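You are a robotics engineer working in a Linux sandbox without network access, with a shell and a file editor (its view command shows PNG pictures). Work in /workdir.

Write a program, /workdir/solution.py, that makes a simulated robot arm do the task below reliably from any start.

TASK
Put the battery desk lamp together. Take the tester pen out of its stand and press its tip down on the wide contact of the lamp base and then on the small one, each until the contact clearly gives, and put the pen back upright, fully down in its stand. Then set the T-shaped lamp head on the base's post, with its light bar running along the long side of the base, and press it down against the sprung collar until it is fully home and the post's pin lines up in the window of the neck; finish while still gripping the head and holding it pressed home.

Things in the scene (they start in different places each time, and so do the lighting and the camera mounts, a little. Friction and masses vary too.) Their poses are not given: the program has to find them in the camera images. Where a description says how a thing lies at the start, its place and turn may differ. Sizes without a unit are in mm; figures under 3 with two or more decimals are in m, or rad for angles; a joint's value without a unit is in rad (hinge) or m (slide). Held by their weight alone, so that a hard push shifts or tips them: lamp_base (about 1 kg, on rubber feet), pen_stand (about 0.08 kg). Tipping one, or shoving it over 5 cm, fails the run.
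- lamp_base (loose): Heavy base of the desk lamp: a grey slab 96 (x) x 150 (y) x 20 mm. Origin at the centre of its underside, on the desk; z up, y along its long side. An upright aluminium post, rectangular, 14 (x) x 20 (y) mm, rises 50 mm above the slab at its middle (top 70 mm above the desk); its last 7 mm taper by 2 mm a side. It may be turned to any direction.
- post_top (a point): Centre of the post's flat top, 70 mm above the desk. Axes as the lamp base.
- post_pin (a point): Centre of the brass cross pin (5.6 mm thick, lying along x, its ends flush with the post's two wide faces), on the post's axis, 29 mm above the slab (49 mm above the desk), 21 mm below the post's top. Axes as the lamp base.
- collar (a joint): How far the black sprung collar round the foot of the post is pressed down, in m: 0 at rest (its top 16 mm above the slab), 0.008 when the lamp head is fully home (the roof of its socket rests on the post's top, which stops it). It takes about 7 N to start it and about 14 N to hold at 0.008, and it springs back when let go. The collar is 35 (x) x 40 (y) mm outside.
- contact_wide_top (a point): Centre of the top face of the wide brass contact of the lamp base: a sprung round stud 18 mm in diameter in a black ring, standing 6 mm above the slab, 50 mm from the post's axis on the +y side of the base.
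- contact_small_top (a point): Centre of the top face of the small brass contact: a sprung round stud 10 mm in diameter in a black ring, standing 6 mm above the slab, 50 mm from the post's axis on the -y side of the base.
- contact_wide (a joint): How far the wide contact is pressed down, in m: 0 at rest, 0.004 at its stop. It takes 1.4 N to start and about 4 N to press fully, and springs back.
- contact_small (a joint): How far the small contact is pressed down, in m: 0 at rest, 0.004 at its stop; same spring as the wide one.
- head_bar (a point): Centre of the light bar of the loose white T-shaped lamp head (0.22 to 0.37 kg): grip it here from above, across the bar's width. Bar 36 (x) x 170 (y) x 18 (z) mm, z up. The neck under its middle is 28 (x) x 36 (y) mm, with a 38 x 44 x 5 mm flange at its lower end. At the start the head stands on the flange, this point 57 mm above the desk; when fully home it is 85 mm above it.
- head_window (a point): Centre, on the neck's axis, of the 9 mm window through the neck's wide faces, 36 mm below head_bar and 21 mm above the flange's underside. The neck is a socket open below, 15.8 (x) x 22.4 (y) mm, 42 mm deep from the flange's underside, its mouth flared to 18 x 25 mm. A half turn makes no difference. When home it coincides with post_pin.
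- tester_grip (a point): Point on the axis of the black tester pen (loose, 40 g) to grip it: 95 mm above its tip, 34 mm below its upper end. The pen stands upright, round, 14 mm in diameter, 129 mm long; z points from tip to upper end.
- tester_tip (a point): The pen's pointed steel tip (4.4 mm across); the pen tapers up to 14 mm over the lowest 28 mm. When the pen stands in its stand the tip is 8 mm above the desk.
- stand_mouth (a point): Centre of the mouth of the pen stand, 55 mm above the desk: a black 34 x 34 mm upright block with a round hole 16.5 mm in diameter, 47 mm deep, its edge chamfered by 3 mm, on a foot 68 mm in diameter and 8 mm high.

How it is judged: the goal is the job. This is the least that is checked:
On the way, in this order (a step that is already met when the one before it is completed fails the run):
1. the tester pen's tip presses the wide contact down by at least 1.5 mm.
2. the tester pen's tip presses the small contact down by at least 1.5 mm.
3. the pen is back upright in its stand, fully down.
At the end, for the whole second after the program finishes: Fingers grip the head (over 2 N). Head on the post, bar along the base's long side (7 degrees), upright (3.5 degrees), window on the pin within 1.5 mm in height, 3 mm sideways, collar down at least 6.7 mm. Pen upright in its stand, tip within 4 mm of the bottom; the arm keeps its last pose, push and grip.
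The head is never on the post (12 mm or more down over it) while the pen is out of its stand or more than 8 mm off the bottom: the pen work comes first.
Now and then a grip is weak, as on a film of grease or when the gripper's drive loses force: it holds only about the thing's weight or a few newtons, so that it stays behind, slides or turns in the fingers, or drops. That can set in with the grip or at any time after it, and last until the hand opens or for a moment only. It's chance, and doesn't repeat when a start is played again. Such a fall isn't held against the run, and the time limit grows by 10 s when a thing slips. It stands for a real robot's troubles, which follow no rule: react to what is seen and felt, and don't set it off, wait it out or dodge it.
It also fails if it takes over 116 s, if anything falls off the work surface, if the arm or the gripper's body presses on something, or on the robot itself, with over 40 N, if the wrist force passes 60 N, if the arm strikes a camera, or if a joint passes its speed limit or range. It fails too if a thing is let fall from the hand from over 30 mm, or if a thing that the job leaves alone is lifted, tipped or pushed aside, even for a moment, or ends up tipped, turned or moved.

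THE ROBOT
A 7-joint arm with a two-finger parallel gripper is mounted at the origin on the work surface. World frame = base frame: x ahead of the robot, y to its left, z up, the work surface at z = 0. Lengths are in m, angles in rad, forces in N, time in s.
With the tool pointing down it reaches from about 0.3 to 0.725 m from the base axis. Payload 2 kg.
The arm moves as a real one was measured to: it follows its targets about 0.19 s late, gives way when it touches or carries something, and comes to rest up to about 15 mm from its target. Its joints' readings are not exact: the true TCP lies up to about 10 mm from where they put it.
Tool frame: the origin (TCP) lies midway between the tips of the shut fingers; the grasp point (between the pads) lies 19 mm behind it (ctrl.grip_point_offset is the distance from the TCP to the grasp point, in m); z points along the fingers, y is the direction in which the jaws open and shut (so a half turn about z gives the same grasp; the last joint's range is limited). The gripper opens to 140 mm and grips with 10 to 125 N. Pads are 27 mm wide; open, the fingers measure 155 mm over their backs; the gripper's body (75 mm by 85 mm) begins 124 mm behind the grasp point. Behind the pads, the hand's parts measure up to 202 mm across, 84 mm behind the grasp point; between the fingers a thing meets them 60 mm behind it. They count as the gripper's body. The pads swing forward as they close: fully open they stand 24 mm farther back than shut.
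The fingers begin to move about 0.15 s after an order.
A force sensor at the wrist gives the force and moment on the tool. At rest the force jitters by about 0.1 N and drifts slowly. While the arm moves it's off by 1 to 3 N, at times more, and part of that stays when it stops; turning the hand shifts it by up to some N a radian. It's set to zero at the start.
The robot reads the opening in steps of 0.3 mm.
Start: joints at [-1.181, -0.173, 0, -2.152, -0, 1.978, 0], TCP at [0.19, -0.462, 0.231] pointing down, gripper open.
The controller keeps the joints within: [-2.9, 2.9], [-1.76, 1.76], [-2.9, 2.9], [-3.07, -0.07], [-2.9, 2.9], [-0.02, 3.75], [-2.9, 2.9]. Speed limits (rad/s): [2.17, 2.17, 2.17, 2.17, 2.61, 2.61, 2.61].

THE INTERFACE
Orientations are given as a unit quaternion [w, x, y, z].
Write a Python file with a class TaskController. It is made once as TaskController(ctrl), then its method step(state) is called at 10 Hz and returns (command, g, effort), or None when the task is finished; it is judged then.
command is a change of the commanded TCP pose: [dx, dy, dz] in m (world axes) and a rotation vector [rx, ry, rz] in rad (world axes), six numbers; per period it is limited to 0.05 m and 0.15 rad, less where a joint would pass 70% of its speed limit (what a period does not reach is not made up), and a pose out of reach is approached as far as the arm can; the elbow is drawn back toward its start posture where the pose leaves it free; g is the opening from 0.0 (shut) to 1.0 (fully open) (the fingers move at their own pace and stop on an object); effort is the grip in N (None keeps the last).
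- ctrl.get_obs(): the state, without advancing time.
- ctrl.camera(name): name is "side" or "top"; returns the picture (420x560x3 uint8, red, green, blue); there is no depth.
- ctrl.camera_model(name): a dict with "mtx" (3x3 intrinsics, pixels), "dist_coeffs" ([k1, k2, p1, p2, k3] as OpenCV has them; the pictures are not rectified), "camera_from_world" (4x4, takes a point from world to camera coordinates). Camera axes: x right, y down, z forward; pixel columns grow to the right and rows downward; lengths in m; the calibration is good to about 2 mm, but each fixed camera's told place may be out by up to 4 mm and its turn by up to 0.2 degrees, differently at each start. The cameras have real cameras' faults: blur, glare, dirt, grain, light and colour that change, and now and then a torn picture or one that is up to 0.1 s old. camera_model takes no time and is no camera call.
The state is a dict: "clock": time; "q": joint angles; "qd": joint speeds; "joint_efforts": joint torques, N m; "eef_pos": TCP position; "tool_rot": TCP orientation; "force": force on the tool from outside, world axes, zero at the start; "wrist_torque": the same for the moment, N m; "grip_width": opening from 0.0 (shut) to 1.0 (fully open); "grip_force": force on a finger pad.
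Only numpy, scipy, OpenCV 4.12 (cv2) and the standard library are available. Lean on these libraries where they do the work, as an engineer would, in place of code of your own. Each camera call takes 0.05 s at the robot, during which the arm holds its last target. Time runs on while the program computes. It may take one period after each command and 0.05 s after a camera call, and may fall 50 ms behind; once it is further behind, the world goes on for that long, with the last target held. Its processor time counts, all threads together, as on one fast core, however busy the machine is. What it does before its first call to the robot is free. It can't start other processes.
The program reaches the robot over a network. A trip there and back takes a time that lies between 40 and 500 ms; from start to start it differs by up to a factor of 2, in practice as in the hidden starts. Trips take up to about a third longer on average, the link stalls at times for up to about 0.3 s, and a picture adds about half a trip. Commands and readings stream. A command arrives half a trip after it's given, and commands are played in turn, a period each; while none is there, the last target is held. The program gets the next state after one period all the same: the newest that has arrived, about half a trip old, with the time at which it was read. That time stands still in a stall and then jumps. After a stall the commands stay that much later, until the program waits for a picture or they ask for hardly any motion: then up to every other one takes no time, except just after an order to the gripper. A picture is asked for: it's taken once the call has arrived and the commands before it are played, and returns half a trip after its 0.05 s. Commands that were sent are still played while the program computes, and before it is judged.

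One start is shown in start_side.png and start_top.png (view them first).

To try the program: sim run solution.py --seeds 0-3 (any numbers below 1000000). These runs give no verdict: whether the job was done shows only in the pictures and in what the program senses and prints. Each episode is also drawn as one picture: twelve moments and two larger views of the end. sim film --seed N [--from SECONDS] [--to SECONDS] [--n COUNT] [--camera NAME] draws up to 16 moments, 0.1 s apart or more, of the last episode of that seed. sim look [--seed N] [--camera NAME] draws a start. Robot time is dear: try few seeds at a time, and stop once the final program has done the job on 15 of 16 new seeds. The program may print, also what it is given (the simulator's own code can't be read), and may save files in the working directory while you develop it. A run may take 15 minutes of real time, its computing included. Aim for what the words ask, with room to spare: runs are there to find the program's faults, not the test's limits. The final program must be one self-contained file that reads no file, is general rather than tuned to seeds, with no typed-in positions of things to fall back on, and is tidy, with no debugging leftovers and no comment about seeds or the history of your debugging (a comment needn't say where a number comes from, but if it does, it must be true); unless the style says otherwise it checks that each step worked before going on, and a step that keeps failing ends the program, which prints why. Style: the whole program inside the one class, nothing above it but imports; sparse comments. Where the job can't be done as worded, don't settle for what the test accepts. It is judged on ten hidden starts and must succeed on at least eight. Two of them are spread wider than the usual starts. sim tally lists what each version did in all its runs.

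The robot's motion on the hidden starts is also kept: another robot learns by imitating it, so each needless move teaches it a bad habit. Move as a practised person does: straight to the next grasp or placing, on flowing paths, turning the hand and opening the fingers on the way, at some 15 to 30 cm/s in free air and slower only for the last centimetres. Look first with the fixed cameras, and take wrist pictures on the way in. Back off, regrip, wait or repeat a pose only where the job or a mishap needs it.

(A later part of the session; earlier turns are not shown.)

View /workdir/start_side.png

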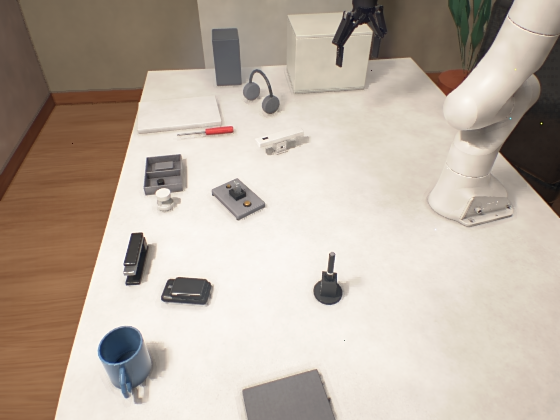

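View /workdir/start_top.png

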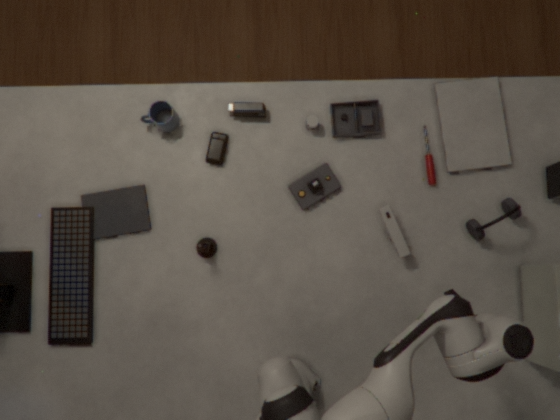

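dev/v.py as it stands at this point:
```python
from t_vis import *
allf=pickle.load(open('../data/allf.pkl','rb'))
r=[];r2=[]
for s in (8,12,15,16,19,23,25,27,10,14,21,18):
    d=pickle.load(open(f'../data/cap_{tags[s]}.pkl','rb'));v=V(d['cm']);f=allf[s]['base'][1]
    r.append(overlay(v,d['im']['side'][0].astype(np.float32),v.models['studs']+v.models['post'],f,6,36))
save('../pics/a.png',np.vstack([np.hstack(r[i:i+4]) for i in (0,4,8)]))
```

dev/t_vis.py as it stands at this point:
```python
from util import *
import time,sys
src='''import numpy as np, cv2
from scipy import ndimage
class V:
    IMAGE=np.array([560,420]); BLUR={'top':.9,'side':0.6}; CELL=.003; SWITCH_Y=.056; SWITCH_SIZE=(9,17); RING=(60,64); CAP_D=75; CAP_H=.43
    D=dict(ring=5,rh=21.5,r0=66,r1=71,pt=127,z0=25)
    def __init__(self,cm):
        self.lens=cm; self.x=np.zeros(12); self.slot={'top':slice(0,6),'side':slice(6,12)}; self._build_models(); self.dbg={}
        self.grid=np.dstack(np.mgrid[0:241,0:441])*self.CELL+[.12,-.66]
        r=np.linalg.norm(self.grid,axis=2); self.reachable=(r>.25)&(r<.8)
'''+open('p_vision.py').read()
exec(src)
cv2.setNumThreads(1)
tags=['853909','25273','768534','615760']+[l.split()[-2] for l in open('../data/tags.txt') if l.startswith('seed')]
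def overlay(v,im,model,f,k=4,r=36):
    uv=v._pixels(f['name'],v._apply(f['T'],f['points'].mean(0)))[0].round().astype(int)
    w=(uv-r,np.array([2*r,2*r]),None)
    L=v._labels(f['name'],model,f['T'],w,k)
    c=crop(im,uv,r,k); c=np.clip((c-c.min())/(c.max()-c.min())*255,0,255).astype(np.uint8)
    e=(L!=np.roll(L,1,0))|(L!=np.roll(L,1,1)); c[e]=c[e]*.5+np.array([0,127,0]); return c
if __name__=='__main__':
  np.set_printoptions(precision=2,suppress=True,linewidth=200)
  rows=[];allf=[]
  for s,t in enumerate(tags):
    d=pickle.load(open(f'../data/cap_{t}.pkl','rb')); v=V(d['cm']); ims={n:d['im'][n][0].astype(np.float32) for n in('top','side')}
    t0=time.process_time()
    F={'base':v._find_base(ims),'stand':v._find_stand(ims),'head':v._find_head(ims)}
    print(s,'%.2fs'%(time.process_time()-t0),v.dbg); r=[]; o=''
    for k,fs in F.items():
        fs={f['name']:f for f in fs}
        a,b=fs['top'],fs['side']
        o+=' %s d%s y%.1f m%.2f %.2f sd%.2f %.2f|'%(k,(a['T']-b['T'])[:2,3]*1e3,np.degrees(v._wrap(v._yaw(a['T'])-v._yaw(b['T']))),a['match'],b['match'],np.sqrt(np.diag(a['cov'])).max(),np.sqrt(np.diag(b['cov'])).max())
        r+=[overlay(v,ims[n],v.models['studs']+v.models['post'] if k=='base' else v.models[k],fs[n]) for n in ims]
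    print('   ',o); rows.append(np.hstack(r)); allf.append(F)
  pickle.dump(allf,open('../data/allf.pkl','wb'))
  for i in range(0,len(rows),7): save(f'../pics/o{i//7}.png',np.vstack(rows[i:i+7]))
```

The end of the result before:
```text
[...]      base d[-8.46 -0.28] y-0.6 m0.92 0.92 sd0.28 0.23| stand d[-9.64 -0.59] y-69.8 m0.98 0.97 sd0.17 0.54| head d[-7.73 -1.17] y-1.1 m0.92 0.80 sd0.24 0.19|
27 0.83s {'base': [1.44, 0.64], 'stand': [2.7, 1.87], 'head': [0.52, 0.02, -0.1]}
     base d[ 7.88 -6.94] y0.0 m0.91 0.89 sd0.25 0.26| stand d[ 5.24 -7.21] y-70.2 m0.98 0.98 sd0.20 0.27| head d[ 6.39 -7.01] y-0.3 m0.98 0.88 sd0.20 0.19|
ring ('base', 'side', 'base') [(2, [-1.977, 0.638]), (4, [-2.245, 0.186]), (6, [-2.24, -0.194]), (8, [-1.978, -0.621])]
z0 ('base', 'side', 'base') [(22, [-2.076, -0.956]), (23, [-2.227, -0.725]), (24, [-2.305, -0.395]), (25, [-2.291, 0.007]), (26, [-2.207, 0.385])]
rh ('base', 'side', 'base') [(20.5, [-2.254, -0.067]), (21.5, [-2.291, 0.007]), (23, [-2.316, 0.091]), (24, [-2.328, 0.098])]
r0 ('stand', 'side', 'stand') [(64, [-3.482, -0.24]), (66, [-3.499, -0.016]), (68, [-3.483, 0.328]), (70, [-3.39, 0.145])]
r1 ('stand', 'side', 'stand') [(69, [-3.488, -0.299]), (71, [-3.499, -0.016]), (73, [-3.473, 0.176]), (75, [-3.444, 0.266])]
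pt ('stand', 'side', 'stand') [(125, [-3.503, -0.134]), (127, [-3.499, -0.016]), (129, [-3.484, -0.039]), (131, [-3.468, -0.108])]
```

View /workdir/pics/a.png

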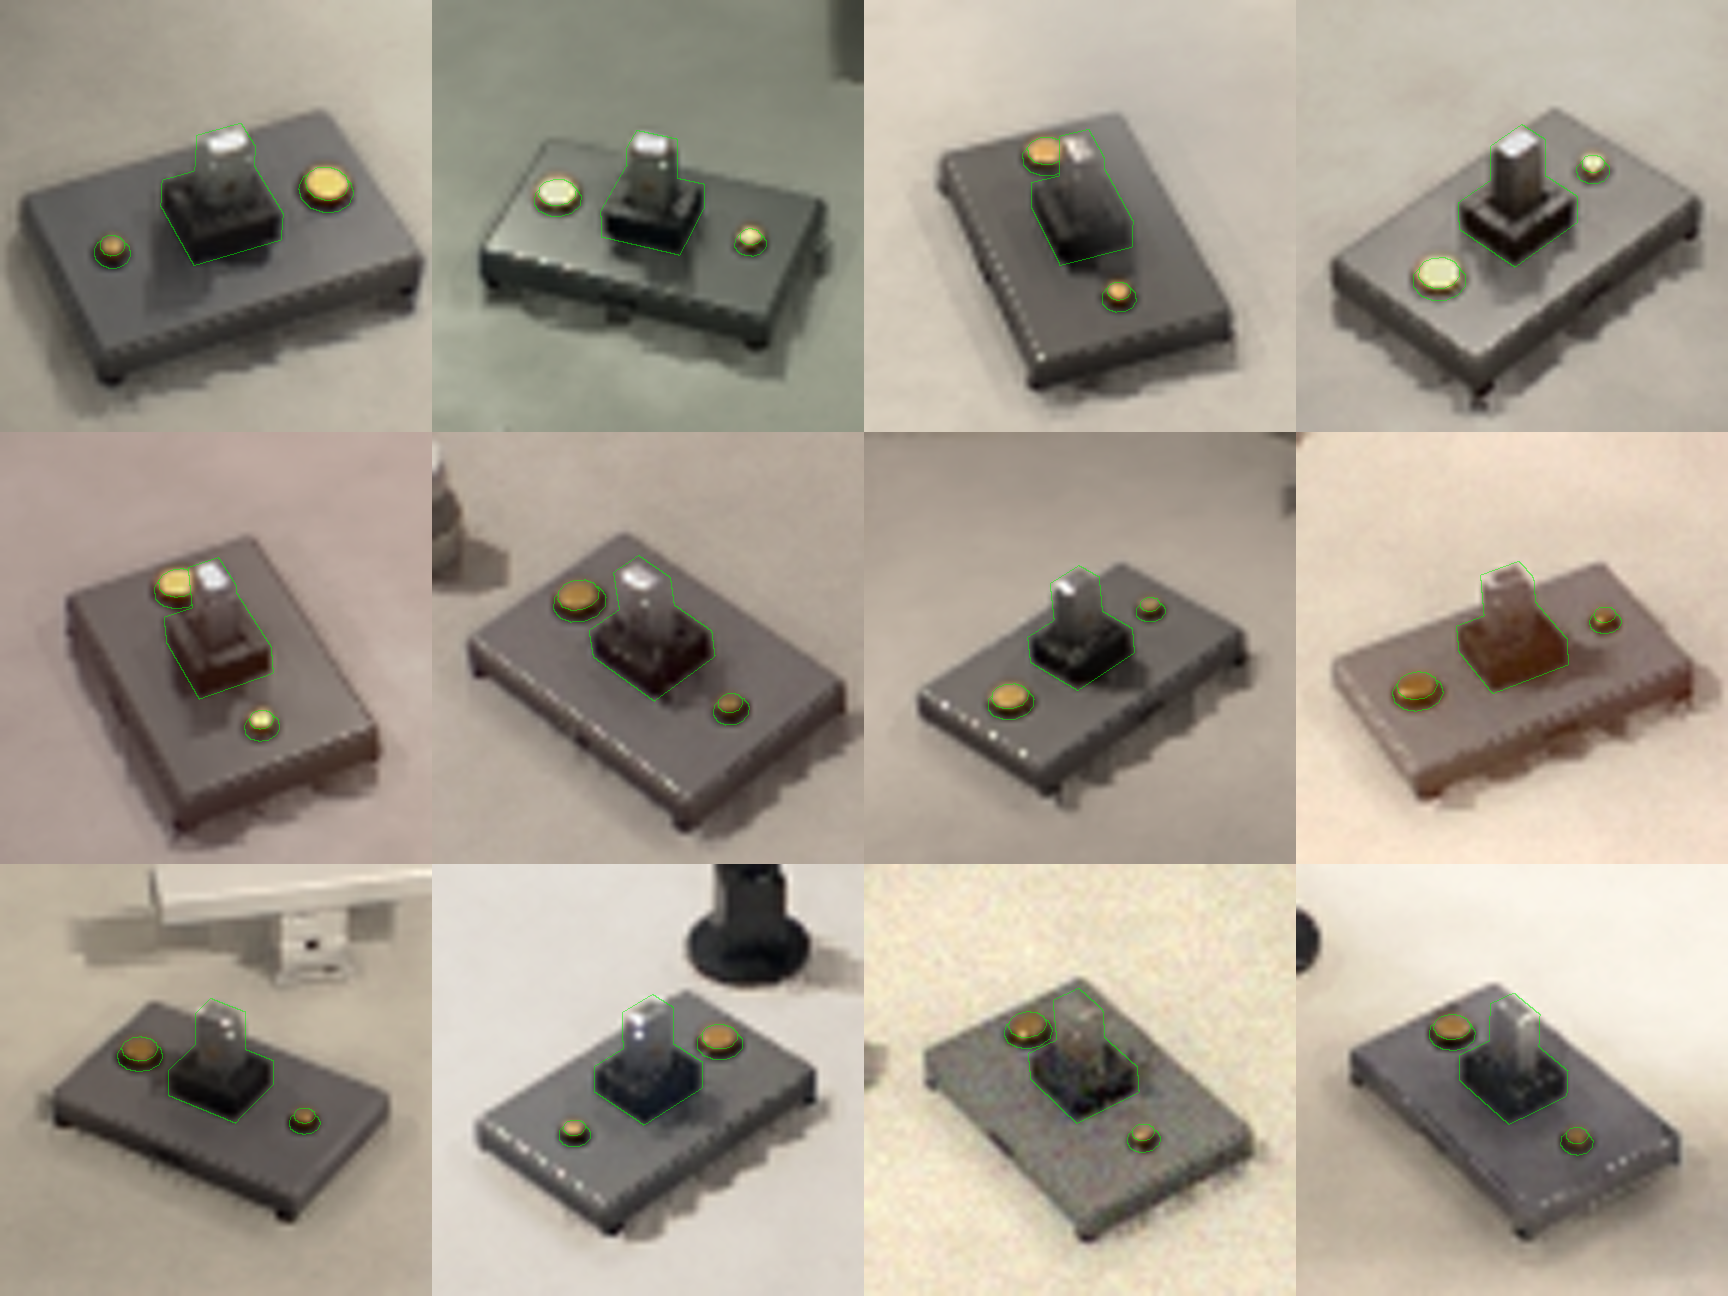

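```bash
cd /workdir/dev; sed -i "s/rh=21.5,r0=66,r1=71,pt=127,z0=25/rh=23,r0=66,r1=71,pt=127,z0=24.5/" t_vis.py; cat > v.py <<'E'
from t_vis import *
from scipy.spatial.transform import Rotation as R
np.set_printoptions(precision=2,suppress=True,linewidth=200)
log,pics,cm=pickle.load(open('../data/exp1.pkl','rb')); v=V(cm)
def fingers(w,th=6):
    back=100*(np.cos(-.049)-np.sqrt(1-(w/200-.049)**2)); pads=[];up=[]
    for s in(-1,1):
        pads+=v._box(27,th,-back-60,-back,.2,s*(w+th)/2)
        up+=v._box(29,16,-back-70,-back-30,.2,s*(w/2+7))
        up+=v._box(36,55,-back-170,-back-60,.2,s*(w/2+24))
    return pads,up
rows=[];r2=[]
for st,a,b in pics:
    T=v._pose(st['eef_pos'],R.from_quat(np.roll(st['tool_rot'],-1)).as_rotvec()); a=a.astype(np.float32); b=b.astype(np.float32)
    for th in(5,6,7,8):
        pads,up=fingers(st['grip_width']*140,th)
        sc,T1=v._match('side',a.mean(2),pads+up[:6]+up[12:18],T,6)
        f=v._fit('side',a,pads,T1,np.c_[v._camera('side')[:2,:3]*.003,np.zeros((2,3))],1-v._outline('side',up,T1,0))
        print('pads',th,round(sc,2),round(f['match'],3),(f['T']-T)[:3,3]*1e3,np.sqrt(np.diag(f['cov'])))
    rows.append(overlay(v,a,pads+[(p,n,.5) for p,n,_ in up],f,6,36))
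    for D in(64,66,68,70):
        cap=v._round(D,D,-430,-430,.35)
        sc,T1=v._match('top',b.mean(2),cap,T,8)
        f=v._fit('top',b,cap,T1,v._desk_moves(None)); print('cap',D,round(sc,2),round(f['match'],4),(f['T']-T)[:3,3]*1e3)
    r2.append(overlay(v,b,cap,f,6,36))
save('../pics/a.png',np.vstack([np.hstack(r) for r in (rows[:3],rows[3:],r2[:3],r2[3:])]))
allf=pickle.load(open('../data/allf.pkl','rb'))
for dx in (-2,-1,0,1,2):
  c=[]
  for t,F in zip(tags,allf):
    d=pickle.load(open(f'../data/cap_{t}.pkl','rb')); v=V(d['cm']); m=v.models['head']; m=m[:-6]+[(p+[dx/1000,0,0],n,s) for p,n,s in m[-6:]]
    g=[v._fit(f['name'],d['im'][f['name']][0].astype(np.float32),m,f['T'],f['moves']) for f in F['head']]
    c.append([np.log(1-g[0]['match']),np.log(1-g[1]['match']),abs(np.degrees(v._wrap(v._yaw(g[0]['T'])-v._yaw(g[1]['T']))))])
  print(dx,np.mean(c,0))
E
python3 v.py
```

View /workdir/pics/a.png

```text
pads 5 0.62 0.972 [ 6.61 15.83  0.22] [0.18 0.29]
pads 6 0.61 0.955 [ 6.63 15.55  0.57] [0.19 0.32]
pads 7 0.61 0.927 [ 6.64 15.25  0.95] [0.22 0.36]
pads 8 0.6 0.893 [ 6.6  14.89  1.4 ] [0.24 0.39]
cap 64 0.86 0.98 [7.63 5.43 0.  ]
cap 66 0.86 0.9696 [7.56 4.56 0.  ]
cap 68 0.84 0.9526 [7.72 3.44 0.  ]
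cap 70 0.8 0.9277 [7.92 2.33 0.  ]
pads 5 0.6 0.764 [-7.94  0.42 -6.62] [0.25 0.75]
pads 6 0.62 0.873 [-7.49  0.29 -6.5 ] [0.19 0.55]
pads 7 0.63 0.919 [-7.26  0.1  -6.3 ] [0.14 0.41]
pads 8 0.63 0.861 [-7.53 -0.88 -5.02] [0.21 0.74]
cap 64 0.9 0.9764 [2.7  1.07 0.  ]
cap 66 0.88 0.9675 [2.92 0.94 0.  ]
cap 68 0.85 0.9446 [3.48 0.68 0.  ]
cap 70 0.81 0.9116 [4.18 0.38 0.  ]
pads 5 0.62 0.768 [-7.97  0.44 -6.59] [0.25 0.77]
pads 6 0.64 0.882 [-7.7   0.43 -6.61] [0.18 0.52]
pads 7 0.65 0.92 [-7.54  0.19 -6.33] [0.15 0.42]
pads 8 0.64 0.878 [-7.67  0.13 -6.24] [0.21 0.5 ]
cap 64 0.89 0.9781 [2.36 1.13 0.  ]
cap 66 0.87 0.9652 [2.82 0.92 0.  ]
cap 68 0.84 0.9373 [3.61 1.24 0.  ]
cap 70 0.8 0.8989 [4.33 1.35 0.  ]
pads 5 0.58 0.866 [-4.03  7.47 -3.28] [0.27 1.1 ]
pads 6 0.59 0.931 [-3.95  7.57 -3.42] [0.19 0.73]
pads 7 0.59 0.923 [-4.1   7.47 -3.27] [0.22 0.82]
pads 8 0.58 0.856 [-4.24  7.43 -3.19] [0.3  0.91]
cap 64 0.94 0.9889 [3.3  4.65 0.  ]
cap 66 0.94 0.992 [3.46 4.21 0.  ]
cap 68 0.93 0.9806 [4.13 3.66 0.  ]
cap 70 0.9 0.957 [4.87 3.15 0.  ]
pads 5 0.58 0.848 [-3.79  7.2  -3.01] [0.27 0.83]
pads 6 0.59 0.903 [-4.12  7.11 -2.85] [0.19 0.62]
pads 7 0.59 0.911 [-3.98  6.97 -2.7 ] [0.23 0.65]
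pads 8 0.59 0.877 [-3.76  6.88 -2.6 ] [0.27 0.71]
cap 64 0.94 0.9893 [3.28 4.5  0.  ]
cap 66 0.94 0.9911 [3.5  3.98 0.  ]
cap 68 0.92 0.9794 [4.14 3.71 0.  ]
cap 70 0.9 0.9545 [4.91 3.14 0.  ]
pads 5 0.68 0.933 [-1.93 16.58  1.22] [0.36 0.36]
pads 6 0.69 0.942 [-2.4  12.47 -0.88] [0.31 0.34]
pads 7 0.69 0.933 [-2.57 12.21 -0.52] [0.32 0.36]
pads 8 0.69 0.927 [-2.7  11.93 -0.15] [0.33 0.38]
cap 64 0.93 0.9893 [4.47 5.93 0.  ]
cap 66 0.93 0.9902 [4.59 5.29 0.  ]
cap 68 0.91 0.9782 [5.25 4.45 0.  ]
cap 70 0.88 0.9585 [5.92 3.56 0.  ]
-2 [-3.01 -2.09  0.82]
-1 [-3.14 -2.13  0.81]
0 [-3.17 -2.1   0.83]
1 [-3.11 -2.01  0.78]
2 [-3.   -1.89  0.78]
```

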